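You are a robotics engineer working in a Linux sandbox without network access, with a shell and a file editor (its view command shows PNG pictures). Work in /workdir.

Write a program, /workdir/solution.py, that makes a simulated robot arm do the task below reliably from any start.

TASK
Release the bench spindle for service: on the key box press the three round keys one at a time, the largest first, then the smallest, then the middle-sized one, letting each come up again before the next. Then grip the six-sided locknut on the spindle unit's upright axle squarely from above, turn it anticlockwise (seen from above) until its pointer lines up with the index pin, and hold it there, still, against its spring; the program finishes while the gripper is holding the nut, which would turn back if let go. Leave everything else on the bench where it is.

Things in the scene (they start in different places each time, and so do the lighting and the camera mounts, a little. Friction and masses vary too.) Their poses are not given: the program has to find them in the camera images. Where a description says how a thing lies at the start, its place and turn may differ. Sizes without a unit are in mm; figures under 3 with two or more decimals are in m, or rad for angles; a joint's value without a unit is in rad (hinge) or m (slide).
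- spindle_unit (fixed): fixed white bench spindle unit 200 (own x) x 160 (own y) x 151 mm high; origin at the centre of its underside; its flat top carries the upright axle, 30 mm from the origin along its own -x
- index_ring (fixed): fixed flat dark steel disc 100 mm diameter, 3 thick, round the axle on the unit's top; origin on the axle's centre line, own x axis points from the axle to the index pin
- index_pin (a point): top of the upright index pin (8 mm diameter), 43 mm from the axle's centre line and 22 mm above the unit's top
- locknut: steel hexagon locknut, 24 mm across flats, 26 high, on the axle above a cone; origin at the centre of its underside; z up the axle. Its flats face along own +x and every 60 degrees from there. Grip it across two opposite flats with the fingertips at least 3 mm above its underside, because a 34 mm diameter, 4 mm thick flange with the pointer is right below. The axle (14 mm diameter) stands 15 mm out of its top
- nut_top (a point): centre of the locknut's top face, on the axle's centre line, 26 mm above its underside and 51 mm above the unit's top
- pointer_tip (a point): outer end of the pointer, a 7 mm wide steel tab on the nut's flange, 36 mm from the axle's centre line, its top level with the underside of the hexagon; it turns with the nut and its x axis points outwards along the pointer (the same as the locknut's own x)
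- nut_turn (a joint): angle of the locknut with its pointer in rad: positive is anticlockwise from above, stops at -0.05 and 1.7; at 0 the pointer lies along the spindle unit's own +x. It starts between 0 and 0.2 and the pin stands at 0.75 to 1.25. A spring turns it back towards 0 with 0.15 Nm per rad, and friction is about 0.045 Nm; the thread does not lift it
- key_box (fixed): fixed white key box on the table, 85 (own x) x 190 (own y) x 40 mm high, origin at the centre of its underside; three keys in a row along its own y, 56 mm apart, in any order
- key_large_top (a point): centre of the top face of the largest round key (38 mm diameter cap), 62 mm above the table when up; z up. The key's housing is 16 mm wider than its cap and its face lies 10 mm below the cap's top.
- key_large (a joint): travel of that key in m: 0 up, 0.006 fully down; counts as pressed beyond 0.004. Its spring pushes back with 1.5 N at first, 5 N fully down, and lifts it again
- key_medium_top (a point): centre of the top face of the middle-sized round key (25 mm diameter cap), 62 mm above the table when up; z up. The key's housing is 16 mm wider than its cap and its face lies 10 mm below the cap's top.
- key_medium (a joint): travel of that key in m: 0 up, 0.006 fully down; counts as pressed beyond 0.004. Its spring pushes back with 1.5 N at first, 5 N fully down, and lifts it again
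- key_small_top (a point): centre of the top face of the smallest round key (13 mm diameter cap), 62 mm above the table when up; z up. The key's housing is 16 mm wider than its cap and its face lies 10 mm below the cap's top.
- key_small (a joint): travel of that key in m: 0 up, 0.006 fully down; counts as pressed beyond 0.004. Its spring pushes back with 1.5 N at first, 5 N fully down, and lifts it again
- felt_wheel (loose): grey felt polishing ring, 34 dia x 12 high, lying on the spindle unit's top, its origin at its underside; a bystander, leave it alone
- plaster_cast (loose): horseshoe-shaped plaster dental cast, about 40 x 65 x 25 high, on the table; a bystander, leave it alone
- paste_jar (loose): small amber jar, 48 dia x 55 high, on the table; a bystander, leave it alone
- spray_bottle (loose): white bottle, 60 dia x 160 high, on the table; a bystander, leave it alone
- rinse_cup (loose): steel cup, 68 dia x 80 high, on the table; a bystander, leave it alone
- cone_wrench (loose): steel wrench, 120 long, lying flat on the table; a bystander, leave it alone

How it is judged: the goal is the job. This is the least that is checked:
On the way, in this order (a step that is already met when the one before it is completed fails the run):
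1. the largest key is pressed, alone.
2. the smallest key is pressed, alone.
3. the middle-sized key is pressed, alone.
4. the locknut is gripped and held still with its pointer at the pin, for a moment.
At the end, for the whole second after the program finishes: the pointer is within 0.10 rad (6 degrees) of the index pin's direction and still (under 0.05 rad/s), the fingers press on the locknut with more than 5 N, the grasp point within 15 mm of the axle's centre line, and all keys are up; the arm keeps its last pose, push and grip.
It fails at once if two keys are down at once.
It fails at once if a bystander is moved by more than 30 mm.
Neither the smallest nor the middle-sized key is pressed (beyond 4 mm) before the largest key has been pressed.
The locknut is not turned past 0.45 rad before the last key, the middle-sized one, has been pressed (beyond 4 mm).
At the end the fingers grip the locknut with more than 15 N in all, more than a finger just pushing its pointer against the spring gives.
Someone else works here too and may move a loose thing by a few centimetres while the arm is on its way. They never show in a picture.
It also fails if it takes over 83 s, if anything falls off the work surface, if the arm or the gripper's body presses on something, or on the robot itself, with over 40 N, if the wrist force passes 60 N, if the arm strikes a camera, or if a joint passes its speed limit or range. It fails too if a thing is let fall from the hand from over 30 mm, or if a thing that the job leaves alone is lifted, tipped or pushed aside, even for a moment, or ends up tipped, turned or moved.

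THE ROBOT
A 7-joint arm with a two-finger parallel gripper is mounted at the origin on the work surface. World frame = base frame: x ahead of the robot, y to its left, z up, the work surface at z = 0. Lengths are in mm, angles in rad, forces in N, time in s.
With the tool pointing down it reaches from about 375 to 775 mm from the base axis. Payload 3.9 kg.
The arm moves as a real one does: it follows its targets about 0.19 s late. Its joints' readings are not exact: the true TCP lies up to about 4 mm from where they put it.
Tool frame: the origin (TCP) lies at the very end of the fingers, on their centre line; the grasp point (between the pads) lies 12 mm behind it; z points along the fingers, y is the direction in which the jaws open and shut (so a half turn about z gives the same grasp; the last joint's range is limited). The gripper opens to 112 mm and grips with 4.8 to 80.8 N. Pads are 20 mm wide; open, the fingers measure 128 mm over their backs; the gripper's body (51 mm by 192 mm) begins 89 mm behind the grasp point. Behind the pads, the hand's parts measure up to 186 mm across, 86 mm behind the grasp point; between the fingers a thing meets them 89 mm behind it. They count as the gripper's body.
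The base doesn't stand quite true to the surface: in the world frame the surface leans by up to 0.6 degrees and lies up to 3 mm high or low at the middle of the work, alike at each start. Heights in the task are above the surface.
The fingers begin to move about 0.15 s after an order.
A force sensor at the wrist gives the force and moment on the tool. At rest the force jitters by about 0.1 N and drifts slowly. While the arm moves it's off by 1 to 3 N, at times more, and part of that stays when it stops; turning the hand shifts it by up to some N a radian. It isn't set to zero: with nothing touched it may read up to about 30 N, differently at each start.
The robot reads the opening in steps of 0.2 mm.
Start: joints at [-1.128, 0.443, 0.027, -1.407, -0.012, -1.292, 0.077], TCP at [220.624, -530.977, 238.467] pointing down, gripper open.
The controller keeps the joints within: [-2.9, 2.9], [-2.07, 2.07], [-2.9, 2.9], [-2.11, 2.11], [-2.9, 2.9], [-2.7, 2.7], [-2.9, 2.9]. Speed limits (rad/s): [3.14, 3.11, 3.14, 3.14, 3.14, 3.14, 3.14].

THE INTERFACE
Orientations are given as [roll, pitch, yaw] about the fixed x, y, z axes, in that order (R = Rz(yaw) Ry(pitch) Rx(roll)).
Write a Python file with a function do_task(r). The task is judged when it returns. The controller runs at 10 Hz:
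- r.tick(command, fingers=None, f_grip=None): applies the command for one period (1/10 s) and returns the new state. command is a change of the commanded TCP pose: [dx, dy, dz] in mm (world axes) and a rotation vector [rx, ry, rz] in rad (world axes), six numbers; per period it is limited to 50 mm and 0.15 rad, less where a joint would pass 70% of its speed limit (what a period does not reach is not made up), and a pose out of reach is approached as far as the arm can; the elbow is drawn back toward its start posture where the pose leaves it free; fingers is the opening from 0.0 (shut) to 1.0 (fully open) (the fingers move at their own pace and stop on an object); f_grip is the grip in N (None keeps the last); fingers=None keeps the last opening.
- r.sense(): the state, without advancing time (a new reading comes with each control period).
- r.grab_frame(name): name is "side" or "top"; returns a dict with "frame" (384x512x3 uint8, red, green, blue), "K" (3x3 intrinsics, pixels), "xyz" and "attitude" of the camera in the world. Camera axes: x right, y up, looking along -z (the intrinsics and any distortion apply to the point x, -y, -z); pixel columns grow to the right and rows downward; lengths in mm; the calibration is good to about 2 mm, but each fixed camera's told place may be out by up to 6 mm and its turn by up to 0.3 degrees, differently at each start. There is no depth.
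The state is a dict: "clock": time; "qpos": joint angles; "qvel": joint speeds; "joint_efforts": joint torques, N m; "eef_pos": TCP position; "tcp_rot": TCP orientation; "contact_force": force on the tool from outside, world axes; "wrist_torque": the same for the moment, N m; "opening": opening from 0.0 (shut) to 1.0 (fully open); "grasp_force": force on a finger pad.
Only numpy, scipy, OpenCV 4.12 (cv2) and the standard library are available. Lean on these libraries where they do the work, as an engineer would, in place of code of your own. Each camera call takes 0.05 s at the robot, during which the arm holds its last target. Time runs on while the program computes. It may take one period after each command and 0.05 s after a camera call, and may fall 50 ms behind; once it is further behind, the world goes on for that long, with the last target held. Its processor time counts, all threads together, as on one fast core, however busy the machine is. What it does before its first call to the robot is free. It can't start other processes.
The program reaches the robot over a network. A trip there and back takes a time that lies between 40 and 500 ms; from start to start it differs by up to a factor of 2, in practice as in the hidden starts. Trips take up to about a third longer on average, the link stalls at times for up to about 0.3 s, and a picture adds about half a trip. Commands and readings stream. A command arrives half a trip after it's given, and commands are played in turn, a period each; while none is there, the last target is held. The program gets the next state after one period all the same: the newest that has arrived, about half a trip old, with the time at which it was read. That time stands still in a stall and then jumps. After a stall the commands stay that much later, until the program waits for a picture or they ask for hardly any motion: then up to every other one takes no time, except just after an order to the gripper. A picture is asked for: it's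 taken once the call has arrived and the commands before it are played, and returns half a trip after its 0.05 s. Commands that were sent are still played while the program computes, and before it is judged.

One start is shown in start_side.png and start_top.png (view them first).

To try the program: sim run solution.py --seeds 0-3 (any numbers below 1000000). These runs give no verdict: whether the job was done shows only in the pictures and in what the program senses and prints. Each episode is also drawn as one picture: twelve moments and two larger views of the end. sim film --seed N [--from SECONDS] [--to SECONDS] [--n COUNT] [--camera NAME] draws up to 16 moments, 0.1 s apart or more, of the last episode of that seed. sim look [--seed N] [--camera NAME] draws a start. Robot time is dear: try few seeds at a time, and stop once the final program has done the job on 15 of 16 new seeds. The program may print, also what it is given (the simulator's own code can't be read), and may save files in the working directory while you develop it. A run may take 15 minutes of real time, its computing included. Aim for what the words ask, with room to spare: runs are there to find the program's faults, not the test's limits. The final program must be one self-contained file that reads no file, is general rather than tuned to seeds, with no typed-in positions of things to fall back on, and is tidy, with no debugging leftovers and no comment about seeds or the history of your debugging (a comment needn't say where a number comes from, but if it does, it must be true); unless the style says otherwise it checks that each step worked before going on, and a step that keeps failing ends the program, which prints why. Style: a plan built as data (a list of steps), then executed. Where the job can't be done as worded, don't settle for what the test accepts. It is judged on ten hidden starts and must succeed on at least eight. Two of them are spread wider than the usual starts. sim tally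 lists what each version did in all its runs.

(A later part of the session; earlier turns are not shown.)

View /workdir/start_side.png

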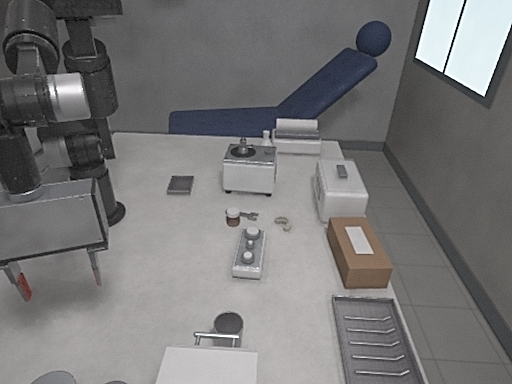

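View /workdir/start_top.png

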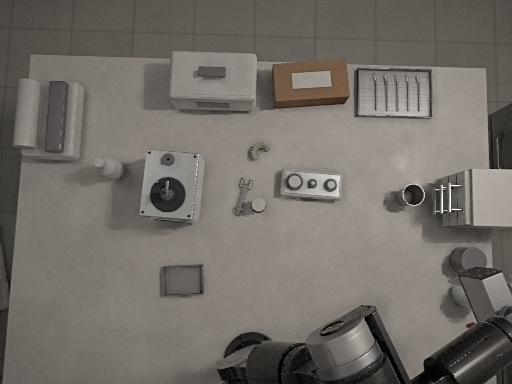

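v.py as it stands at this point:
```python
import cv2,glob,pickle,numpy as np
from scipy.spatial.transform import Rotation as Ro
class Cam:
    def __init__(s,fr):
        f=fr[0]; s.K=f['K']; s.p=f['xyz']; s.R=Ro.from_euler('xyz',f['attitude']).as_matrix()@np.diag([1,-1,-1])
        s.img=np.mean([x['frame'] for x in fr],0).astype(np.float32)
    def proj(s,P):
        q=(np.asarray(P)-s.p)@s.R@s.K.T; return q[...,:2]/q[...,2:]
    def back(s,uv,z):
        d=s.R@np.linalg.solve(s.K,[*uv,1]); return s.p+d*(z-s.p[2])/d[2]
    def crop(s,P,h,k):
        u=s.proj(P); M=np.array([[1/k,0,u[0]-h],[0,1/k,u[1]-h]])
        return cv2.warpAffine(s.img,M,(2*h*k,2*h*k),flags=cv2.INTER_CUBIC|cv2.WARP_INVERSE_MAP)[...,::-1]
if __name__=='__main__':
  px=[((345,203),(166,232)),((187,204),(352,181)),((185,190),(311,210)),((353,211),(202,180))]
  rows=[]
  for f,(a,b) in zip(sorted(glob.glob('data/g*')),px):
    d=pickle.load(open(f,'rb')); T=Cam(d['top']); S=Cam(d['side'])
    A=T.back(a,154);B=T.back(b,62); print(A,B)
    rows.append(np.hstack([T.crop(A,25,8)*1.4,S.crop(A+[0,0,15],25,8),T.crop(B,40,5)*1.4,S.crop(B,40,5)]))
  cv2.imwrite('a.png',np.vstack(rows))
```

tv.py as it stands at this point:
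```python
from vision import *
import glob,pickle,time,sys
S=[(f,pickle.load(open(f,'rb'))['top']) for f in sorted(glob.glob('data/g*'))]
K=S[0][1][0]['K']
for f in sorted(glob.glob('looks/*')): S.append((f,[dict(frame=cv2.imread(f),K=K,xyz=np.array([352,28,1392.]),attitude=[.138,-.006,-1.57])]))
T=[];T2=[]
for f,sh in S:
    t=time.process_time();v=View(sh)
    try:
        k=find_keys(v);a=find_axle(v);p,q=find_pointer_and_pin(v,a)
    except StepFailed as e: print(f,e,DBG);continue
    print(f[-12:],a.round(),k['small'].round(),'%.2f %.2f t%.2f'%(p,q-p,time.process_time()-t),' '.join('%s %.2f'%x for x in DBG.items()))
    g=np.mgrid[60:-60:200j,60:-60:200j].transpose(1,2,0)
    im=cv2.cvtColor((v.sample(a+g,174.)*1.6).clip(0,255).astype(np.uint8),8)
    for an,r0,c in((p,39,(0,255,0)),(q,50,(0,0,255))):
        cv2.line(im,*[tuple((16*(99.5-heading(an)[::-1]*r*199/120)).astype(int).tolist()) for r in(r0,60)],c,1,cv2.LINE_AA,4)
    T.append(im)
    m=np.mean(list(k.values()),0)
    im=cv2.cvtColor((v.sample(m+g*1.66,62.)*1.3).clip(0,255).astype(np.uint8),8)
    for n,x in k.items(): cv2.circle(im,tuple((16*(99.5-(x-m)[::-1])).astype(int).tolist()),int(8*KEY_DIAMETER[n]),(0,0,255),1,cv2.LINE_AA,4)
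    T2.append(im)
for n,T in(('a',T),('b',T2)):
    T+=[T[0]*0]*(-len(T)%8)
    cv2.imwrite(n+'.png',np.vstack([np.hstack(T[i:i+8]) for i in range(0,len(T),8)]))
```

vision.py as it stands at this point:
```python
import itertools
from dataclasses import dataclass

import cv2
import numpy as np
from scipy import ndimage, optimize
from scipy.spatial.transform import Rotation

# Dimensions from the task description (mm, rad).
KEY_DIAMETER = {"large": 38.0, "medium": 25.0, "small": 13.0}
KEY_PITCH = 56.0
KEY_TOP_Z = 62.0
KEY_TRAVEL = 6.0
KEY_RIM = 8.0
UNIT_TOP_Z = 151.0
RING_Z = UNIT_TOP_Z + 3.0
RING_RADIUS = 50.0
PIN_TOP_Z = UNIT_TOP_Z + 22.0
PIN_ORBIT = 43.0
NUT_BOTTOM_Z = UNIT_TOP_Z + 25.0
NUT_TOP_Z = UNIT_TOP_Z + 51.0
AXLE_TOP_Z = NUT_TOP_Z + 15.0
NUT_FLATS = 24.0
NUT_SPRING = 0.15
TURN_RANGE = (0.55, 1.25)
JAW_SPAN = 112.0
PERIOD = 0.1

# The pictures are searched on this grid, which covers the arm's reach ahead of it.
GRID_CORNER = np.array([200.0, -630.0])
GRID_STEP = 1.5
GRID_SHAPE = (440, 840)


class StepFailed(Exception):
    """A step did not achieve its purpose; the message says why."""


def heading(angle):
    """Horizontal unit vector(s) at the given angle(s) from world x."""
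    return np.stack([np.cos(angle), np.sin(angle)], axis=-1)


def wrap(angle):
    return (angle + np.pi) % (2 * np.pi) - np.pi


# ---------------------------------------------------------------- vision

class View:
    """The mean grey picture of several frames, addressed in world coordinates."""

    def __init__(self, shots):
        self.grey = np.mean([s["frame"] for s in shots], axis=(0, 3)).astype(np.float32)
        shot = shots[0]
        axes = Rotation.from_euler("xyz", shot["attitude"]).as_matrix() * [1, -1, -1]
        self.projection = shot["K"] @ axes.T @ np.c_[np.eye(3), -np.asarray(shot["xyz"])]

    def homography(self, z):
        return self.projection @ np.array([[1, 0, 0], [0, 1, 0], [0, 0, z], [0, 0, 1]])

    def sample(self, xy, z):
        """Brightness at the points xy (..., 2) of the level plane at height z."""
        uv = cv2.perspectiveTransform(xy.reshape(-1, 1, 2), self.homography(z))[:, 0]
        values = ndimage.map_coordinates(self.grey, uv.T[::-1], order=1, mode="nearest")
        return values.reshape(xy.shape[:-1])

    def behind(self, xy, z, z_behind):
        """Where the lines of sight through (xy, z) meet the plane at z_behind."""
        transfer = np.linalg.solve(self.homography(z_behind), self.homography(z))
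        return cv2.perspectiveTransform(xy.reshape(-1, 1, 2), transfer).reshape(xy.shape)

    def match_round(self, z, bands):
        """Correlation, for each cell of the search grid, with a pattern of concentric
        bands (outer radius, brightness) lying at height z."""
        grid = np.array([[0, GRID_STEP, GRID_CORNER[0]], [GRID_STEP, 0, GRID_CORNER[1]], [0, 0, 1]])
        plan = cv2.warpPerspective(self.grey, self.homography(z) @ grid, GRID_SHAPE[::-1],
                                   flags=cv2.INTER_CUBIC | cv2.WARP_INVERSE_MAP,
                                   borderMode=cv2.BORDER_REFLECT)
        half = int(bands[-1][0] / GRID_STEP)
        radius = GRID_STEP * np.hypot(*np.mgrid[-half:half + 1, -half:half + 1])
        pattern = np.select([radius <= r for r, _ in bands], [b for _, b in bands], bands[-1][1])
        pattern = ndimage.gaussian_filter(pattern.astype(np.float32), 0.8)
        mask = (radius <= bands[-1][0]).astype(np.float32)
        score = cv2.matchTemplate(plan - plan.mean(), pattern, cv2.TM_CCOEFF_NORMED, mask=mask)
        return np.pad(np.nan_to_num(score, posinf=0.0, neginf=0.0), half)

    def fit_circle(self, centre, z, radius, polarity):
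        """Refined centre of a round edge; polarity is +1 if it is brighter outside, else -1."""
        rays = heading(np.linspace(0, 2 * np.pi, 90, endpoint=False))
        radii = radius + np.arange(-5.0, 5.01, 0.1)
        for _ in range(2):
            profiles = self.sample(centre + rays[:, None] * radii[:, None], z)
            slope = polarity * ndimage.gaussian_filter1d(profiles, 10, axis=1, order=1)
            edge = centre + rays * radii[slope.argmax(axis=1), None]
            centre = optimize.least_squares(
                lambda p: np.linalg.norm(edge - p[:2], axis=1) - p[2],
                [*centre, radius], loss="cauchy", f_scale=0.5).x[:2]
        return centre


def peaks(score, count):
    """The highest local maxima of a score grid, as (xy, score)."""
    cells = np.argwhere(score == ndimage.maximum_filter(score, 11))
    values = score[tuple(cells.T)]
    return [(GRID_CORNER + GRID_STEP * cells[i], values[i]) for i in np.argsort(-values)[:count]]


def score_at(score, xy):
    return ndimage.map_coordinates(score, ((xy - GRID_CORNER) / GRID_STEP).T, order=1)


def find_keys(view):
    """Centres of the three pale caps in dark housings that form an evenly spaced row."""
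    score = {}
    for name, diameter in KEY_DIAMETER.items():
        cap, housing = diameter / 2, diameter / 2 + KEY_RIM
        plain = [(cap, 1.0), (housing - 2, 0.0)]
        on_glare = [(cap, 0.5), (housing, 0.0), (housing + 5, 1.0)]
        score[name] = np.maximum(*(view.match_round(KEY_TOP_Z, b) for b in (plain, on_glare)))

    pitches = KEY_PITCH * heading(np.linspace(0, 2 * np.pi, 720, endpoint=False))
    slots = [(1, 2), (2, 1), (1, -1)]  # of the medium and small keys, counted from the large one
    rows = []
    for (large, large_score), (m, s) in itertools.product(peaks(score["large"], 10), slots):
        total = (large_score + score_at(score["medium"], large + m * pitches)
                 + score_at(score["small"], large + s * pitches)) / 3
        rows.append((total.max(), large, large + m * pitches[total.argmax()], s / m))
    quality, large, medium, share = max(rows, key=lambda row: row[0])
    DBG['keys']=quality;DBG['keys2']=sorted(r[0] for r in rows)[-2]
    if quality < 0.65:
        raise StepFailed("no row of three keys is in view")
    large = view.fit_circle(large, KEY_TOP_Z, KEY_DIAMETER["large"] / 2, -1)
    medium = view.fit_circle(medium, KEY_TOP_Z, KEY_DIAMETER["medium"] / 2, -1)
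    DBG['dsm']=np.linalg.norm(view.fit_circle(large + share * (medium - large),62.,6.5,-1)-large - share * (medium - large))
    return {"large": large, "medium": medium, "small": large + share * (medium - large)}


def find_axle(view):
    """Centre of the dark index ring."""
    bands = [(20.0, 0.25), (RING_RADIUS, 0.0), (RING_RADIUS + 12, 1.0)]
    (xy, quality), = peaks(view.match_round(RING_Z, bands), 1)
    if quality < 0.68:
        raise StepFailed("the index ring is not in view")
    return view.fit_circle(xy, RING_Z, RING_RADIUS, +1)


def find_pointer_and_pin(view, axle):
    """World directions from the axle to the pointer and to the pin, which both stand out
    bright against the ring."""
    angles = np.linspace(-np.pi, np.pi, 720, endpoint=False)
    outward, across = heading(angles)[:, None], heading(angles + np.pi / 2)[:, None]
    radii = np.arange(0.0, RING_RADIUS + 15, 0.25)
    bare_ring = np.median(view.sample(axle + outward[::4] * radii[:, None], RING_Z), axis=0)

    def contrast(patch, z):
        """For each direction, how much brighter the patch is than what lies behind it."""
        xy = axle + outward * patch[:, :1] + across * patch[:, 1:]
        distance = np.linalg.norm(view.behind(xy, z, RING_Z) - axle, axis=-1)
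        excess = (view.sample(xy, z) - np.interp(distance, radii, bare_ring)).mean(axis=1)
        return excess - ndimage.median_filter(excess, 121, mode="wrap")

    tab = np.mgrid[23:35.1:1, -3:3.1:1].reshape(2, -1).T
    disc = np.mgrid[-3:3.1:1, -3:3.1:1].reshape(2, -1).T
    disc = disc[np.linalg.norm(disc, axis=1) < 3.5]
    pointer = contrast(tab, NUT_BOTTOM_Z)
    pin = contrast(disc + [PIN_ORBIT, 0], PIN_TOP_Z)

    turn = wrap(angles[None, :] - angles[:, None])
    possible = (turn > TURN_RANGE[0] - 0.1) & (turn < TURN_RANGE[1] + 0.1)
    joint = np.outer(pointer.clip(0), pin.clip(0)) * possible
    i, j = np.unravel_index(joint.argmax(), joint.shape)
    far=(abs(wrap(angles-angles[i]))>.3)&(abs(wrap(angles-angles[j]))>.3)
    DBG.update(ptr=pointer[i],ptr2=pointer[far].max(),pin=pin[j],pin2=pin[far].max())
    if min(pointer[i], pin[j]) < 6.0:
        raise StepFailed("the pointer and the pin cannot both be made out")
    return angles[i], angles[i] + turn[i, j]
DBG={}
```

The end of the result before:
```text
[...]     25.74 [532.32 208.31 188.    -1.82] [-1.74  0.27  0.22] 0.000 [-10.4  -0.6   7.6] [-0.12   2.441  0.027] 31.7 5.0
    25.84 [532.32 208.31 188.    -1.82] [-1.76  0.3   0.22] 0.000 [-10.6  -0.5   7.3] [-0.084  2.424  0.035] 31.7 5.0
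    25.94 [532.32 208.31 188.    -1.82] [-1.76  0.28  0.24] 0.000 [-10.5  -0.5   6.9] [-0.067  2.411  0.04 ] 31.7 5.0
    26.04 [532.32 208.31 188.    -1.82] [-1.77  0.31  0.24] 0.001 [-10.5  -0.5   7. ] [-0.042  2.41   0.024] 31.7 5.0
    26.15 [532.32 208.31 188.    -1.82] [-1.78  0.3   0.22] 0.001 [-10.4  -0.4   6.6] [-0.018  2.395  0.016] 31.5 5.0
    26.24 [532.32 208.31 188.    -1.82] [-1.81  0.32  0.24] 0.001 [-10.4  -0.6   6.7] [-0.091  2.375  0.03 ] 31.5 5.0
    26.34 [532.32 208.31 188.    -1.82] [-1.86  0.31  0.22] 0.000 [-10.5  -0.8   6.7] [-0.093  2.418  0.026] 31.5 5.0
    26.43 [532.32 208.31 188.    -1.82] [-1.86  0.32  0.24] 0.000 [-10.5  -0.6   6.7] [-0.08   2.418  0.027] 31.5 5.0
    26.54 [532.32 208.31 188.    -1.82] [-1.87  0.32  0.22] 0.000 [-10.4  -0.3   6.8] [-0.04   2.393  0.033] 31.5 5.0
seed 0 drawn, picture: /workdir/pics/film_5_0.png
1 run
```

```bash
cd /workdir; cat > t3.py <<'E'
from v import *
sh,k,ax=pickle.load(open('data/e.pkl','rb'))
P=[[*k['large'],75],[*k['small'],75],[*ax,215],[*ax,195]]
cv2.imwrite('a.png',np.vstack([np.hstack([Cam(s[c]).crop(np.array(p),40,5) for s,p in zip(sh,P)]) for c in('side','top')]).clip(0,255).astype('uint8'))
E
python3 t3.py
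```

View /workdir/a.png

View /workdir/pics/film_5_0.png

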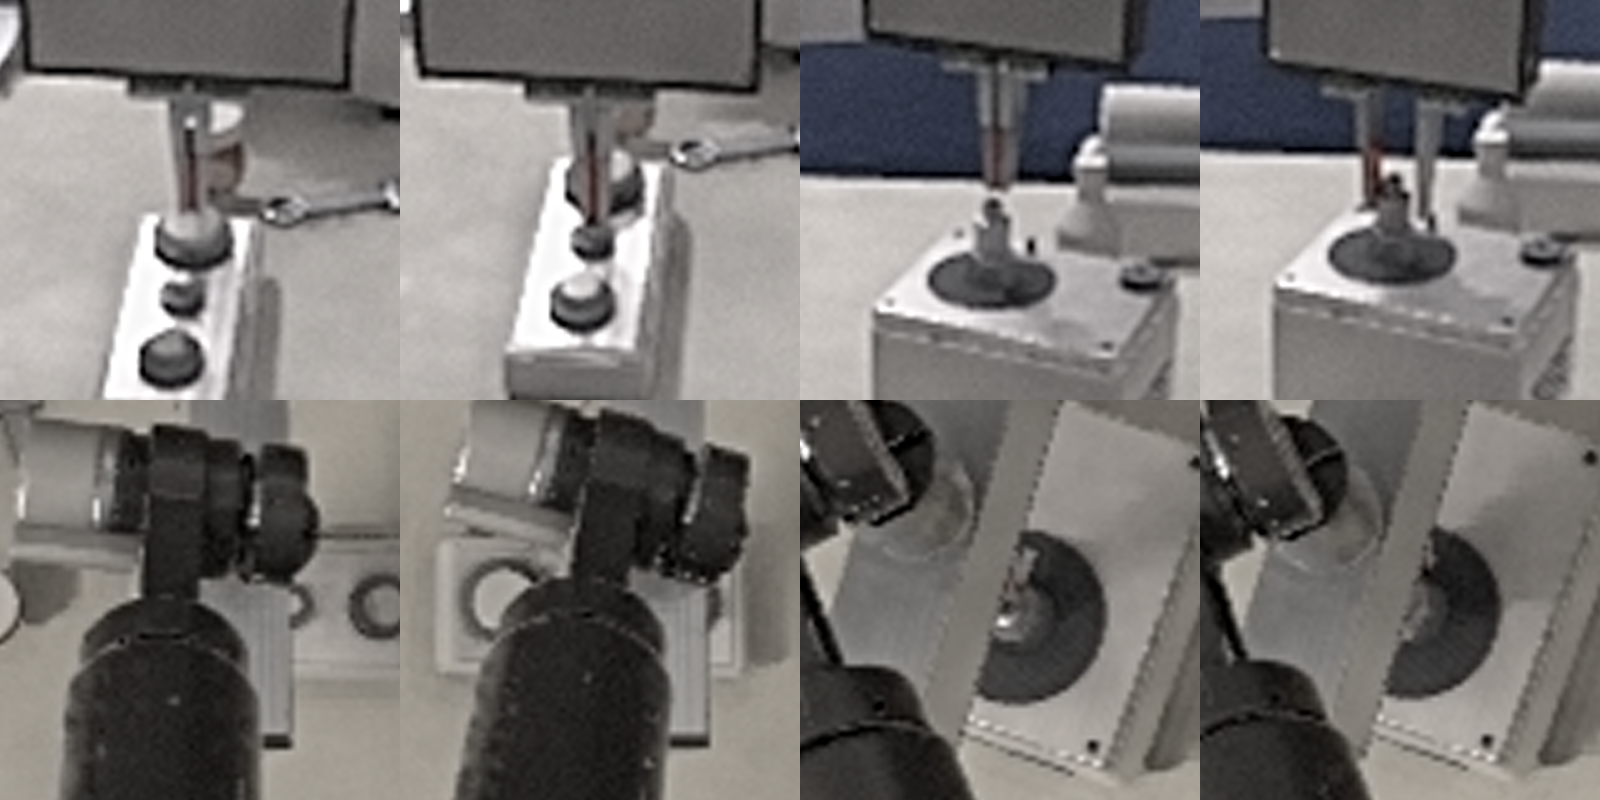

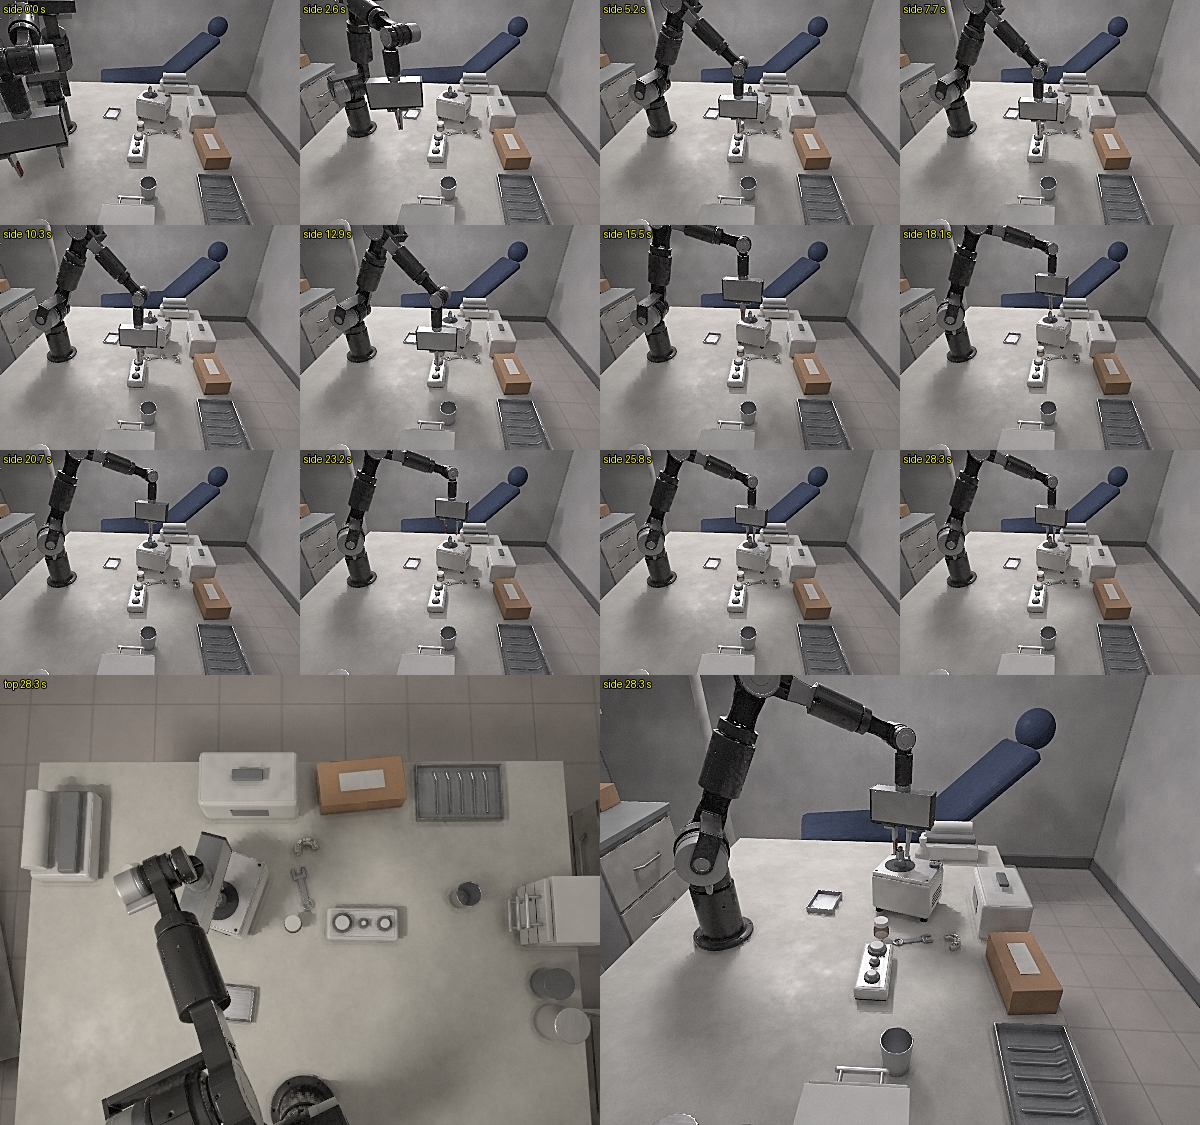

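```bash
cd /workdir; python3 - <<'E'
s=open('vision.py').read()
s=s.replace("on_glare = [(cap, 0.5), (housing, 0.0), (housing + 5, 1.0)]","on_glare = [(cap, 0.4), (housing, 0.0), (housing + 6, 1.0)]")
s=s.replace("np.maximum(*(view.match_round(KEY_TOP_Z, b) for b in (plain, on_glare)))","np.maximum(view.match_round(KEY_TOP_Z, plain),\n                                 view.match_round(KEY_HOUSING_Z, on_glare))")
s=s.replace("KEY_TRAVEL = 6.0\n","KEY_HOUSING_Z = 52.0\nKEY_TRAVEL = 6.0\nKEY_SPRING = (1.5, 5.0)\n").replace("quality < 0.65","quality < 0.6").replace("NUT_SPRING = 0.15\n","").replace("(mm, rad).","(mm, rad, N, s).")
open('vision.py','w').write(s)
E
python3 tv.py | awk '{for(i=1;i<=NF;i++) if($i=="keys") printf "%s %s/%s  ",$1,$(i+1),$(i+3)}'; echo
cat > motion.py <<'E'


# ---------------------------------------------------------------- arm

class Arm:
    """Moves the downward-pointing tool. A pose is [x, y, z, yaw]."""

    def __init__(self, robot):
        self.robot = robot
        self.state = robot.sense()
        self.target = self.pose
        self.bias = np.zeros(6)
        self.tare()

    @property
    def pose(self):
        return np.r_[self.state["eef_pos"], self.state["tcp_rot"][2]]

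    @property
    def wrench(self):
        return np.r_[self.state["contact_force"], self.state["wrist_torque"]] - self.bias

    @property
    def gap(self):
        return self.state["opening"] * JAW_SPAN

    @property
    def jaw_axis(self):
        return heading(self.target[3] + np.pi / 2)

    def tick(self, change=(0.0, 0.0, 0.0, 0.0), **gripper):
        """Sends one command and tells whether a new reading came back."""
        clock = self.state["clock"]
        self.target = self.target + change
        self.state = self.robot.tick([*change[:3], 0.0, 0.0, change[3]], **gripper)
        return self.state["clock"] > clock

    def wait(self, seconds):
        """Holds still for this many seconds of new readings; returns their mean wrench."""
        readings = []
        while len(readings) < round(seconds / PERIOD):
            if self.tick():
                readings.append(self.wrench)
        return np.mean(readings, axis=0)

    def tare(self):
        self.bias = self.bias + self.wait(0.2)

    def set_jaws(self, gap, force=LIGHT_GRIP):
        self.tick(fingers=gap / JAW_SPAN, f_grip=force)

    def move_jaws(self, gap):
        self.set_jaws(gap, FREE_GRIP)
        for _ in range(20):
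            self.wait(PERIOD)
            if abs(self.gap - gap) < 1.5:
                return
        raise StepFailed(f"the jaws stopped at {self.gap:.1f} mm instead of {gap:.1f} mm")

    def move(self, xy=None, z=None, yaw=None, speed=220.0, tolerance=1.5, max_force=25.0):
        """Moves smoothly to a pose, sweeping round the base, and waits until it is there."""
        goal = self.target.copy()
        for index, value in ((slice(0, 2), xy), (2, z), (3, yaw)):
            if value is not None:
                goal[index] = value
        for _ in range(2):
            for pose in sweep(self.target, goal, speed):
                self.tick(pose - self.target)
                if np.linalg.norm(self.wrench[:3]) > max_force:
                    self.tick(self.pose - self.target)
                    raise StepFailed("the tool met something on its way")
            for waited in range(15):
                self.wait(PERIOD)
                error = goal - self.pose
                allowed = tolerance if waited < 7 else max(tolerance, 4.0)
                if waited >= 1 and np.linalg.norm(error[:3]) < allowed and abs(error[3]) < 0.02:
                    return
            self.target = self.pose  # the controller has dropped part of the motion
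        raise StepFailed(f"the arm cannot reach {goal.round(1)}")

    def lift(self, z, **options):
        self.move(z=z, max_force=np.inf, **options)

    def lower_until(self, force, floor, speed):
        """Lowers the tool until it is pushed back with this force, or else to the floor.
        Returns whether the force was met. Nothing advances while the link stalls."""
        fresh = True
        while self.target[2] > floor:
            fresh = self.tick((0.0, 0.0, -speed * PERIOD * fresh, 0.0))
            if self.wrench[2] > force:
                return True
        self.wait(0.4)
        return self.wrench[2] > force


def ease(seconds):
    """Minimum-jerk progress from 0 (left out) to 1, one value per period."""
    u = np.linspace(0, 1, int(np.ceil(seconds / PERIOD)) + 1)[1:]
    return u ** 3 * (10 - 15 * u + 6 * u ** 2)


def sweep(start, goal, speed):
    """Poses from start to goal, interpolated in cylinder coordinates about the base."""
    a, b = (np.r_[np.hypot(p[0], p[1]), np.arctan2(p[1], p[0]), p[2:]] for p in (start, goal))
    seconds = 0.3 + max(np.linalg.norm((goal - start)[:3]) / speed, abs(b[3] - a[3]) / YAW_SPEED)
    return [np.r_[p[0] * heading(p[1]), p[2:]] for p in a + np.outer(ease(seconds), b - a)]


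# ---------------------------------------------------------------- steps

class Job:
    """The steps of the task and what they have learnt. Each step checks its own result."""

    def __init__(self, robot):
        self.robot = robot
        self.arm = Arm(robot)
        self.keys = None
        self.key_top = None
        self.key_aim = 0
        self.axle = None
        self.nut_bottom = NUT_BOTTOM_Z
        self.grip_yaw = None
        self.final_yaw = None
        self.grip_gap = None

    def survey(self):
        view = View([self.robot.grab_frame("top") for _ in range(4)])
        self.keys = find_keys(view)
        self.axle = find_axle(view)
        pointer, pin = find_pointer_and_pin(view, self.axle)
        # Take the pair of flats that keeps the last joint nearest the middle of its range.
        yaws = pointer + np.pi / 2 + FLAT_STEP * np.arange(-6, 6)
        bearing = np.arctan2(self.axle[1], self.axle[0])
        self.grip_yaw = min(yaws, key=lambda yaw: abs(yaw + FLAT_STEP / 2 - bearing))
        self.final_yaw = self.grip_yaw + pin - pointer
        return f"axle at {self.axle.round(1)}, pointer at {pointer:.3f} rad, pin at {pin:.3f} rad"

    def travel(self, xy, yaw, gap):
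        self.arm.set_jaws(gap, FREE_GRIP)
        self.arm.lift(TRAVEL_Z, tolerance=20.0)
        self.arm.move(xy=xy, yaw=yaw, speed=280.0, tolerance=10.0)
        self.arm.move_jaws(gap)

    def go_to_keys(self):
        self.travel(self.keys["large"], KEY_YAW, PROBE_GAP)
        self.arm.move(z=KEY_TOP_Z + 25.0, tolerance=5.0)

    def press_key(self, name):
        """Feels for the cap, pushes it gently to its stop and lets it rise again."""
        arm = self.arm
        top, doubt = (KEY_TOP_Z, 11.0) if self.key_top is None else (self.key_top, 5.0)
        try:
            arm.move(xy=self.keys[name] + KEY_AIMS[self.key_aim % len(KEY_AIMS)], tolerance=4.0)
            arm.move(z=top + doubt, speed=50.0)
            arm.tare()
            if not arm.lower_until(1.6, top - doubt, speed=6.0):
                raise StepFailed("the fingers missed the cap")
            touched = arm.pose[2]
            top = touched + np.interp(arm.wrench[2], KEY_SPRING, (0.0, KEY_TRAVEL))
            arm.wait(0.4)
            depth = np.interp(arm.wait(0.2)[2], KEY_SPRING, (0.0, KEY_TRAVEL))
            stop = arm.target[2] - (KEY_TRAVEL - depth)
            bottomed = (arm.wrench[2] > KEY_STOP_FORCE
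                        or arm.lower_until(KEY_STOP_FORCE, stop + 0.6, speed=6.0)
                        or arm.lower_until(KEY_STOP_FORCE, stop - 3.0, speed=1.5))
            stroke, force = touched - arm.pose[2], arm.wrench[2]
            if not bottomed or not 3.5 < stroke < KEY_TRAVEL + 2.0:
                raise StepFailed(f"no proper key stroke ({stroke:.1f} mm, {force:.1f} N)")
        except StepFailed:
            self.key_aim += 1
            arm.lift(KEY_TOP_Z + 25.0, speed=50.0, tolerance=4.0)
            raise
        self.key_top = top
        return f"top at z = {top:.1f}, stop felt after {stroke:.1f} mm at {force:.1f} N"

    def release_key(self):
        arm = self.arm
        arm.lift(self.key_top - 2.5, speed=20.0)
        force = arm.wait(0.2)[2]
        arm.lift(self.key_top + 15.0, speed=60.0, tolerance=4.0)
        if force < 0.5:
            raise StepFailed("the key did not follow the fingers up")
        return f"it followed the fingers up with {force:.1f} N"

    def go_to_nut(self):
        self.travel(self.axle, self.grip_yaw + FLAT_STEP, STRADDLE_GAP)

    def pinch(self):
        """Shuts the jaws lightly on the nut; returns how far its centre lies from the
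        tool's along the jaw axis. The finger that touches first pulls the tool its way."""
        arm = self.arm
        arm.tare()
        start = arm.pose[:2]
        for gap in np.arange(arm.gap, NUT_FLATS - 10.0, -6.0):
            arm.set_jaws(gap)
        arm.set_jaws(0.0)
        arm.wait(0.3)
        pull = arm.wait(0.2)[:2] @ arm.jaw_axis
        if not NUT_FLATS - 2.0 < arm.gap < STRADDLE_GAP - 2.0:
            raise StepFailed(f"the jaws shut to {arm.gap:.1f} mm, which is not the nut")
        slack = max(arm.gap - NUT_FLATS, 0.0) / 2 if abs(pull) > LIGHT_GRIP else 0.0
        print('  pinch gap %.1f pull %.1f defl %.2f'%(arm.gap,pull,(arm.pose[:2] - start) @ arm.jaw_axis),arm.wrench.round(2)) #DBG
        return (arm.pose[:2] - start) @ arm.jaw_axis + np.sign(pull) * slack

    def centre_on_nut(self):
        """Gauges the nut's centre across two pairs of flats."""
        arm = self.arm
        arm.move_jaws(STRADDLE_GAP)
        arm.move(xy=self.axle, z=AXLE_TOP_Z + 10.0, yaw=self.grip_yaw + FLAT_STEP, tolerance=4.0)
        arm.tare()
        arm.move(z=NUT_BOTTOM_Z + 14.0, speed=40.0, max_force=8.0)
        first_axis = arm.jaw_axis
        self.axle = self.axle + self.pinch() * first_axis
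        arm.move_jaws(STRADDLE_GAP)
        arm.move(xy=self.axle, yaw=self.grip_yaw)
        self.axle = self.axle + np.linalg.solve([first_axis, arm.jaw_axis], [0.0, self.pinch()])
        arm.move_jaws(STRADDLE_GAP)
        return f"axle felt at {self.axle.round(1)}"

    def gauge_height(self):
        """Touches the top of the axle."""
        arm = self.arm
        arm.move(xy=self.axle, z=AXLE_TOP_Z + 10.0, speed=80.0)
        arm.move_jaws(PROBE_GAP)
        arm.tare()
        sag = arm.target[2] - arm.pose[2]
        found = arm.lower_until(2.0, AXLE_TOP_Z - 11.0, speed=4.0)
        top = arm.pose[2] + sag
        arm.lift(top + 6.0, speed=30.0)
        if not found:
            raise StepFailed("the top of the axle was not felt")
        self.nut_bottom = top - (AXLE_TOP_Z - NUT_BOTTOM_Z)
        return f"axle top at z = {top:.1f}"

    def grip_nut(self):
        arm = self.arm
        arm.move_jaws(GRIP_APPROACH_GAP)
        arm.move(xy=self.axle, z=self.nut_bottom + TIP_CLEARANCE, speed=40.0, max_force=8.0)
        offset = self.pinch()
        self.axle = self.axle + offset * arm.jaw_axis
        arm.move(xy=self.axle)
        for force in np.linspace(LIGHT_GRIP, FIRM_GRIP, 4):
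            arm.set_jaws(0.0, force)
        self.comply(np.zeros(8))
        self.check_grip(NUT_FLATS, 1.2)
        self.grip_gap = arm.gap
        return f"{offset:.1f} mm off centre, {arm.gap:.1f} mm across, {arm.state['grasp_force']:.0f} N"

    def comply(self, turns):
        """Turns the tool by these amounts, a period each, giving way to forces from the axle."""
        arm = self.arm
        fresh = True
        for turn in turns:
            force = arm.wrench[:3]
            if np.linalg.norm(force) > 35.0:
                raise StepFailed("the grip strains against the axle")
            fresh = arm.tick(np.r_[ADMITTANCE * force * fresh, turn])
            if VERB: print('   %.2f'%arm.state['clock'],arm.target.round(2),arm.pose.round(2),arm.wrench.round(2),round(arm.gap,1),round(arm.state['grasp_force'],1)) #DBG

    def check_grip(self, gap, tolerance):
        force = self.arm.state["grasp_force"]
        if abs(self.arm.gap - gap) > tolerance or force < FIRM_GRIP / 2:
            raise StepFailed(f"no square grip on the flats ({self.arm.gap:.1f} mm, {force:.0f} N)")

    def turn_nut(self):
        turn = self.final_yaw - self.arm.target[3]
        self.comply(turn * np.diff(ease(0.5 + abs(turn) / TURN_SPEED), prepend=0.0))
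        self.comply(np.zeros(8))
        self.check_grip(self.grip_gap, 0.8)

    def hold_nut(self):
        arm = self.arm
        torque = arm.wait(1.5)[5]
        self.check_grip(self.grip_gap, 0.8)
        error = wrap(arm.pose[3] - self.final_yaw)
        if abs(error) > 0.02:
            raise StepFailed(f"the hand is {error:.3f} rad from its goal")
        if torque > -0.03:
            raise StepFailed("the nut's spring is not felt")
        return f"hand {error:.3f} rad from its goal, spring pulling with {-torque:.2f} Nm"


# ---------------------------------------------------------------- plan

@dataclass(frozen=True)
class Step:
    title: str
    action: Callable
    args: tuple = ()
    tries: int = 1


PLAN = [
    Step("find the keys and the spindle", Job.survey, tries=3),
    Step("go to the key box", Job.go_to_keys),
    Step("press the largest key", Job.press_key, ("large",), tries=3),
    Step("let it come up", Job.release_key),
    Step("press the smallest key", Job.press_key, ("small",), tries=len(KEY_AIMS)),
    Step("let it come up", Job.release_key),
    Step("press the middle-sized key", Job.press_key, ("medium",), tries=3),
    Step("let it come up", Job.release_key),
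    Step("go to the spindle", Job.go_to_nut),
    Step("feel for the nut's centre", Job.centre_on_nut, tries=2),
    Step("feel for the nut's height", Job.gauge_height, tries=2),
    Step("grip the nut", Job.grip_nut, tries=3),
    Step("turn the pointer to the pin", Job.turn_nut),
    Step("hold the nut still", Job.hold_nut, tries=2),
]


def do_task(r):
    job = Job(r)
    DBG['job']=job
    for step in PLAN:
        for attempt in range(1, step.tries + 1):
            try:
                outcome = step.action(job, *step.args)
            except StepFailed as reason:
                print(f"{step.title}: try {attempt} of {step.tries} failed: {reason}")
            else:
                print(f"{job.arm.state['clock']:5.1f} s  {step.title}: {outcome or 'done'}")
                break
        else:
            print(f"Stopped: could not {step.title}.")
            return
E
python3 - <<'E'
s=open('/workdir/vision.py').read()
s='''"""Releases the bench spindle: presses the three keys, then turns the locknut to the pin.

The top camera gives the places of the keys and the axle and the directions of the pointer
and the pin. Heights and the nut's exact centre are then found by touch.
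"""
'''+s.replace("from dataclasses import dataclass\n","from dataclasses import dataclass\nfrom typing import Callable\n")
s=s.replace('''GRID_SHAPE = (440, 840)
''','''GRID_SHAPE = (440, 840)

# Motion and gripper settings.
TRAVEL_Z = AXLE_TOP_Z + 55.0
YAW_SPEED = 0.75
TURN_SPEED = 0.3
KEY_YAW = -np.pi / 2  # the hand's narrow side faces the tall things left and right of the keys
KEY_AIMS = np.array([[0, 0], [10, 0], [-10, 0], [0, 10], [0, -10]])  # tried in turn after a miss
KEY_STOP_FORCE = 6.5
PROBE_GAP = 3.0
STRADDLE_GAP = 66.0
GRIP_APPROACH_GAP = 42.0
TIP_CLEARANCE = 7.0  # of the fingertips above the nut's flange
LIGHT_GRIP = 5.0
FREE_GRIP = 20.0
FIRM_GRIP = 60.0
ADMITTANCE = np.array([0.02, 0.02, 0.005])  # mm per period and N
''').replace("NUT_FLATS = 24.0\n","NUT_FLATS = 24.0\nFLAT_STEP = np.pi / 3\n")
s=''.join(l for l in s.splitlines(True) if 'DBG' not in l and 'far=' not in l)
open('/workdir/src.py','w').write(s+open('/workdir/motion.py').read())
E
cat > dev_tail.py <<'E'

import pickle
DBG={}
_do=do_task
def do_task(r):
    np.set_printoptions(suppress=True,linewidth=200)
    first=r.grab_frame('top')
    _do(r)
    j=DBG['job']; print('end',j.arm.wrench.round(2),j.arm.gap,j.arm.state['qpos'].round(2),j.arm.state['qvel'].round(3))
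    d={c:[r.grab_frame(c) for _ in range(2)] for c in('top','side')}; d['first']=[first]
    pickle.dump(d,open('/workdir/data/end_%d.pkl'%int(first['xyz'][0]*1000),'wb'))
E
cat > build.sh <<'E'
grep -v DBG src.py > solution.py; (cat src.py dev_tail.py; echo "VERB=${1:-0}") > dev.py
E
sh build.sh 1; sim run dev.py --seeds 1
```

```text
g_339214.pkl 0.93/0.70  g_350445.pkl 0.94/0.71  g_357723.pkl 0.95/0.66  g_364532.pkl 0.88/0.68  ooks/100.png 0.95/0.73  ooks/101.png 0.95/0.73  ooks/102.png 0.84/0.63  ooks/103.png 0.93/0.68  ooks/104.png 0.93/0.71  ooks/105.png 0.94/0.73  ooks/106.png 0.91/0.73  ooks/107.png 0.89/0.69  ooks/108.png 0.92/0.71  ooks/109.png 0.95/0.72  ooks/110.png 0.93/0.65  ooks/111.png 0.90/0.73  ooks/112.png 0.93/0.72  ooks/113.png 0.88/0.64  ooks/114.png 0.92/0.77  ooks/115.png 0.91/0.70  ooks/116.png 0.95/0.75  ooks/117.png 0.87/0.67  ooks/118.png 0.94/0.73  ooks/119.png 0.90/0.67  ooks/120.png 0.87/0.68  ooks/121.png 0.94/0.67  ooks/122.png 0.92/0.64  ooks/123.png 0.82/0.60  ooks/124.png 0.93/0.75  ooks/125.png 0.95/0.72  ooks/126.png 0.90/0.68  ooks/127.png 0.90/0.67  ooks/128.png 0.94/0.78  ooks/129.png 0.94/0.68  ooks/130.png 0.87/0.72  ooks/131.png 0.91/0.68  ooks/132.png 0.84/0.71  ooks/133.png 0.95/0.67  ooks/134.png 0.93/0.66  ooks/135.png 0.95/0.71  ooks/136.png 0.92/0.71  ooks/137.png 0.88/0.65  ooks/138.png 0.94/0.71  ooks/139.png 0.90/0.69  
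seed 1: ran (67.38 s, 0.4 s of it while the program computed)
  peaks (forces smoothed over 0.04 s; joint_speed as a share of its limit): {'wrist_N': 28.63, 'joint_speed': 0.61}
  printed:
      0.3 s  find the keys and the spindle: axle at [ 481.5 -227.9], pointer at 0.375 rad, pin at 1.239 rad
      9.3 s  go to the key box: done
     15.4 s  press the largest key: top at z = 60.8, stop felt after 5.4 mm at 7.4 N
     17.8 s  let it come up: it followed the fingers up with 3.8 N
     23.1 s  press the smallest key: top at z = 60.2, stop felt after 5.2 mm at 7.1 N
     25.5 s  let it come up: it followed the fingers up with 8.9 N
     30.7 s  press the middle-sized key: top at z = 59.5, stop felt after 4.1 mm at 9.0 N
     33.1 s  let it come up: it followed the fingers up with 9.0 N
     37.5 s  go to the spindle: done
      pinch gap 32.4 pull -10.0 defl -0.59 [-3.56 -9.56 -0.45 -2.13  0.85 -0.09]
      pinch gap 30.5 pull 9.6 defl 4.19 [ 9.31  2.67 -4.18  0.62 -2.08 -0.  ]
     47.8 s  feel for the nut's centre: axle felt at [ 489.3 -233.9]
     54.0 s  feel for the nut's height: axle top at z = 217.1
      pinch gap 23.9 pull 0.2 defl 0.66 [ 0.06  0.74  2.29  0.08 -0.03 -0.01]
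       58.83 [ 489.84 -233.67  183.17   -1.2 ] [ 489.58 -233.77  183.08   -1.2 ] [-2.45 -1.64  9.72 -0.4   0.48 -0.05] 23.7 60.0
       58.94 [ 489.79 -233.7   183.22   -1.2 ] [ 489.59 -233.76  183.08   -1.2 ] [-2.34 -1.36  9.85 -0.41  0.48 -0.05] 23.7 60.0
       59.04 [ 489.74 -233.73  183.27   -1.2 ] [ 489.58 -233.73  183.06   -1.2 ] [-2.53 -1.57  9.78 -0.42  0.49 -0.05] 23.7 60.0
       59.14 [ 489.69 -233.76  183.32   -1.2 ] [ 489.61 -233.74  183.08   -1.2 ] [-2.45 -1.48  9.62 -0.4   0.49 -0.04] 23.7 60.0
       59.24 [ 489.64 -233.79  183.37   -1.2 ] [ 489.58 -233.76  183.08   -1.2 ] [-2.55 -1.58  9.73 -0.42  0.48 -0.05] 23.7 60.0
       59.33 [ 489.59 -233.82  183.42   -1.2 ] [ 489.57 -233.75  183.07   -1.2 ] [-2.54 -1.48  9.71 -0.4   0.49 -0.05] 23.7 60.0
       59.44 [ 489.54 -233.85  183.46   -1.2 ] [ 489.59 -233.74  183.07   -1.2 ] [-2.56 -1.56  9.63 -0.41  0.48 -0.05] 23.7 60.0
       59.54 [ 489.49 -233.89  183.51   -1.2 ] [ 489.57 -233.76  183.05   -1.2 ] [-2.36 -1.38  9.73 -0.41  0.49 -0.05] 23.7 60.0
     59.5 s  grip the nut: 0.7 mm off centre, 23.7 mm across, 60 N
       59.64 [ 489.44 -233.91  183.56   -1.2 ] [ 489.57 -233.78  183.08   -1.2 ] [-2.39 -1.48  9.69 -0.4   0.49 -0.06] 23.7 60.0
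       59.74 [ 489.4  -233.94  183.61   -1.19] [ 489.59 -233.73  183.08   -1.2 ] [-2.49 -1.41  9.63 -0.4   0.49 -0.05] 23.7 60.0
       59.84 [ 489.35 -233.97  183.66   -1.19] [ 489.6  -233.75  183.09   -1.2 ] [-2.58 -1.53  9.67 -0.41  0.48 -0.06] 23.7 60.0
       59.94 [ 489.29 -234.    183.71   -1.18] [ 489.59 -233.74  183.06   -1.2 ] [-2.37 -1.6   9.49 -0.4   0.48 -0.05] 23.7 60.0
       60.04 [ 489.25 -234.03  183.75   -1.17] [ 489.58 -233.76  183.07   -1.2 ] [-2.62 -1.63  9.68 -0.41  0.49 -0.05] 23.7 60.0
       60.13 [ 489.2  -234.07  183.8    -1.16] [ 489.6  -233.74  183.09   -1.19] [-2.77 -1.63  9.58 -0.41  0.49 -0.06] 23.7 60.0
       60.24 [ 489.14 -234.1   183.85   -1.14] [ 489.56 -233.76  183.06   -1.19] [-3.   -1.75  9.81 -0.41  0.5  -0.06] 23.7 60.0
       60.34 [ 489.08 -234.13  183.9    -1.12] [ 489.58 -233.76  183.08   -1.18] [-2.44 -1.96  9.66 -0.43  0.53 -0.06] 23.7 60.0
       60.43 [ 489.03 -234.17  183.95   -1.09] [ 489.58 -233.76  183.09   -1.17] [-2.92 -1.93  9.49 -0.44  0.57 -0.06] 23.7 60.0
       60.54 [ 488.97 -234.21  184.     -1.06] [ 489.56 -233.75  183.05   -1.15] [-3.37 -1.69  9.65 -0.38  0.62 -0.07] 23.7 60.0
       60.63 [ 488.91 -234.25  184.04   -1.03] [ 489.53 -233.78  183.03   -1.13] [-4.42 -1.43 13.65 -0.37  0.87 -0.07] 23.7 60.0
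       60.74 [ 488.82 -234.27  184.11   -0.99] [ 489.56 -233.78  183.01   -1.11] [-5.76  0.15 21.53 -0.09  1.15 -0.08] 23.7 60.0
       60.84 [ 488.7  -234.27  184.22   -0.95] [ 489.55 -233.8   182.92   -1.08] [-6.8   1.4  28.86  0.23  1.41 -0.08] 23.7 60.0
       60.94 [ 488.57 -234.24  184.36   -0.9 ] [ 489.55 -233.81  182.96   -1.05] [-6.5   1.67 27.56  0.19  1.4  -0.1 ] 23.7 60.0
       61.04 [ 488.44 -234.21  184.5    -0.86] [ 489.48 -233.83  182.96   -1.01] [-5.97  0.62 25.74  0.04  1.17 -0.12] 23.7 60.0
       61.14 [ 488.32 -234.2   184.63   -0.81] [ 489.46 -233.83  182.96   -0.97] [-4.55  0.39 24.39 -0.12  0.91 -0.12] 23.7 60.0
       61.24 [ 488.23 -234.19  184.75   -0.76] [ 489.43 -233.88  183.     -0.93] [-3.37 -0.91 22.39 -0.31  0.62 -0.12] 23.7 60.0
       61.33 [ 488.16 -234.21  184.86   -0.72] [ 489.36 -233.88  183.     -0.89] [-1.5  -2.3  20.73 -0.49  0.34 -0.14] 23.7 60.0
       61.44 [ 488.13 -234.25  184.97   -0.67] [ 489.34 -233.89  183.02   -0.84] [-0.29 -2.69 18.87 -0.68  0.05 -0.14] 23.7 60.0
       61.54 [ 488.12 -234.31  185.06   -0.62] [ 489.32 -233.92  183.03   -0.79] [ 0.28 -3.05 17.71 -0.83 -0.17 -0.16] 23.7 60.0
       61.64 [ 488.13 -234.37  185.15   -0.58] [ 489.28 -233.96  183.04   -0.74] [ 0.83 -3.09 16.49 -0.93 -0.31 -0.16] 23.7 60.0
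       61.74 [ 488.14 -234.43  185.23   -0.54] [ 489.24 -233.97  183.03   -0.7 ] [ 1.79 -3.66 15.63 -0.96 -0.36 -0.18] 23.7 60.0
       61.84 [ 488.18 -234.5   185.31   -0.5 ] [ 489.24 -234.01  183.04   -0.65] [ 2.25 -3.08 15.59 -1.   -0.36 -0.19] 23.7 60.0
       61.94 [ 488.22 -234.57  185.39   -0.47] [ 489.22 -234.04  183.07   -0.61] [ 1.42 -2.28 15.56 -0.98 -0.31 -0.19] 23.7 60.0
       62.04 [ 488.25 -234.61  185.47   -0.43] [ 489.2  -234.07  183.05   -0.57] [ 1.34 -2.71 15.35 -0.94 -0.23 -0.2 ] 23.7 60.0
       62.14 [ 488.28 -234.66  185.54   -0.41] [ 489.19 -234.11  183.06   -0.53] [ 0.69 -1.92 15.27 -0.89 -0.09 -0.21] 23.7 60.0
       62.24 [ 488.29 -234.7   185.62   -0.39] [ 489.2  -234.14  183.07   -0.49] [-0.15 -1.55 15.3  -0.83  0.05 -0.23] 23.7 60.0
       62.34 [ 488.29 -234.73  185.7    -0.37] [ 489.19 -234.15  183.06   -0.46] [-0.36 -1.33 14.89 -0.77  0.16 -0.23] 23.7 60.0
       62.44 [ 488.28 -234.76  185.77   -0.35] [ 489.18 -234.18  183.05   -0.43] [-0.65 -1.22 14.51 -0.73  0.25 -0.23] 23.7 60.0
       62.54 [ 488.27 -234.79  185.84   -0.34] [ 489.17 -234.21  183.07   -0.4 ] [-1.21 -0.8  15.15 -0.7   0.34 -0.24] 23.7 60.0
       62.64 [ 488.25 -234.8   185.92   -0.34] [ 489.18 -234.23  183.07   -0.38] [-1.3  -0.91 14.76 -0.7   0.37 -0.23] 23.7 60.0
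       62.73 [ 488.22 -234.82  185.99   -0.33] [ 489.18 -234.23  183.05   -0.37] [-1.09 -1.54 14.6  -0.77  0.37 -0.25] 23.7 60.0
       62.84 [ 488.2  -234.85  186.07   -0.33] [ 489.18 -234.24  183.06   -0.35] [-0.88 -1.36 14.41 -0.83  0.37 -0.24] 23.7 60.0
       62.94 [ 488.18 -234.88  186.14   -0.33] [ 489.17 -234.25  183.06   -0.34] [-1.12 -1.5  14.76 -0.85  0.39 -0.24] 23.7 60.0
       63.04 [ 488.16 -234.91  186.21   -0.33] [ 489.13 -234.26  183.04   -0.34] [ 1.42  2.78 13.92  0.13 -0.2  -0.25] 23.7 60.0
       63.14 [ 488.19 -234.85  186.28   -0.33] [ 489.09 -234.31  183.09   -0.33] [ 4.74  2.4  11.31  0.02 -0.93 -0.25] 23.7 60.0
       63.24 [ 488.28 -234.8   186.34   -0.33] [ 489.09 -234.29  183.11   -0.33] [ 7.62  1.03  7.62 -0.28 -1.54 -0.24] 23.7 60.0
       63.34 [ 488.43 -234.78  186.38   -0.33] [ 489.09 -234.28  183.16   -0.33] [ 8.56  0.33  4.65 -0.43 -1.77 -0.24] 23.7 60.0
       63.44 [ 488.61 -234.78  186.4    -0.33] [ 489.1  -234.27  183.15   -0.33] [ 9.7  -0.66  1.2  -0.64 -2.   -0.24] 23.7 60.0
       63.54 [ 488.8  -234.79  186.41   -0.33] [ 489.06 -234.27  183.17   -0.33] [10.7  -1.6  -2.31 -0.84 -2.22 -0.24] 23.7 60.0
       63.63 [ 489.01 -234.82  186.39   -0.33] [ 489.05 -234.25  183.2    -0.33] [11.71 -2.39 -5.22 -1.03 -2.41 -0.24] 23.7 60.0
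       63.74 [ 489.25 -234.87  186.37   -0.33] [ 489.05 -234.25  183.27   -0.33] [ 12.36  -3.71 -13.18  -1.29  -2.56  -0.23] 23.7 60.0
     63.7 s  turn the pointer to the pin: done
     65.2 s  hold the nut still: hand 0.000 rad from its goal, spring pulling with 0.18 Nm
    end [  6.27  -0.65 -11.4   -0.63  -1.17  -0.17] 23.678858162355038 [-0.4   0.42  0.04 -1.6  -0.02 -1.13 -0.03] [ 0.01   0.006 -0.018  0.003  0.01  -0.003 -0.005]
seed 1 drawn, picture: /workdir/pics/film_6_1.png
1 run
```

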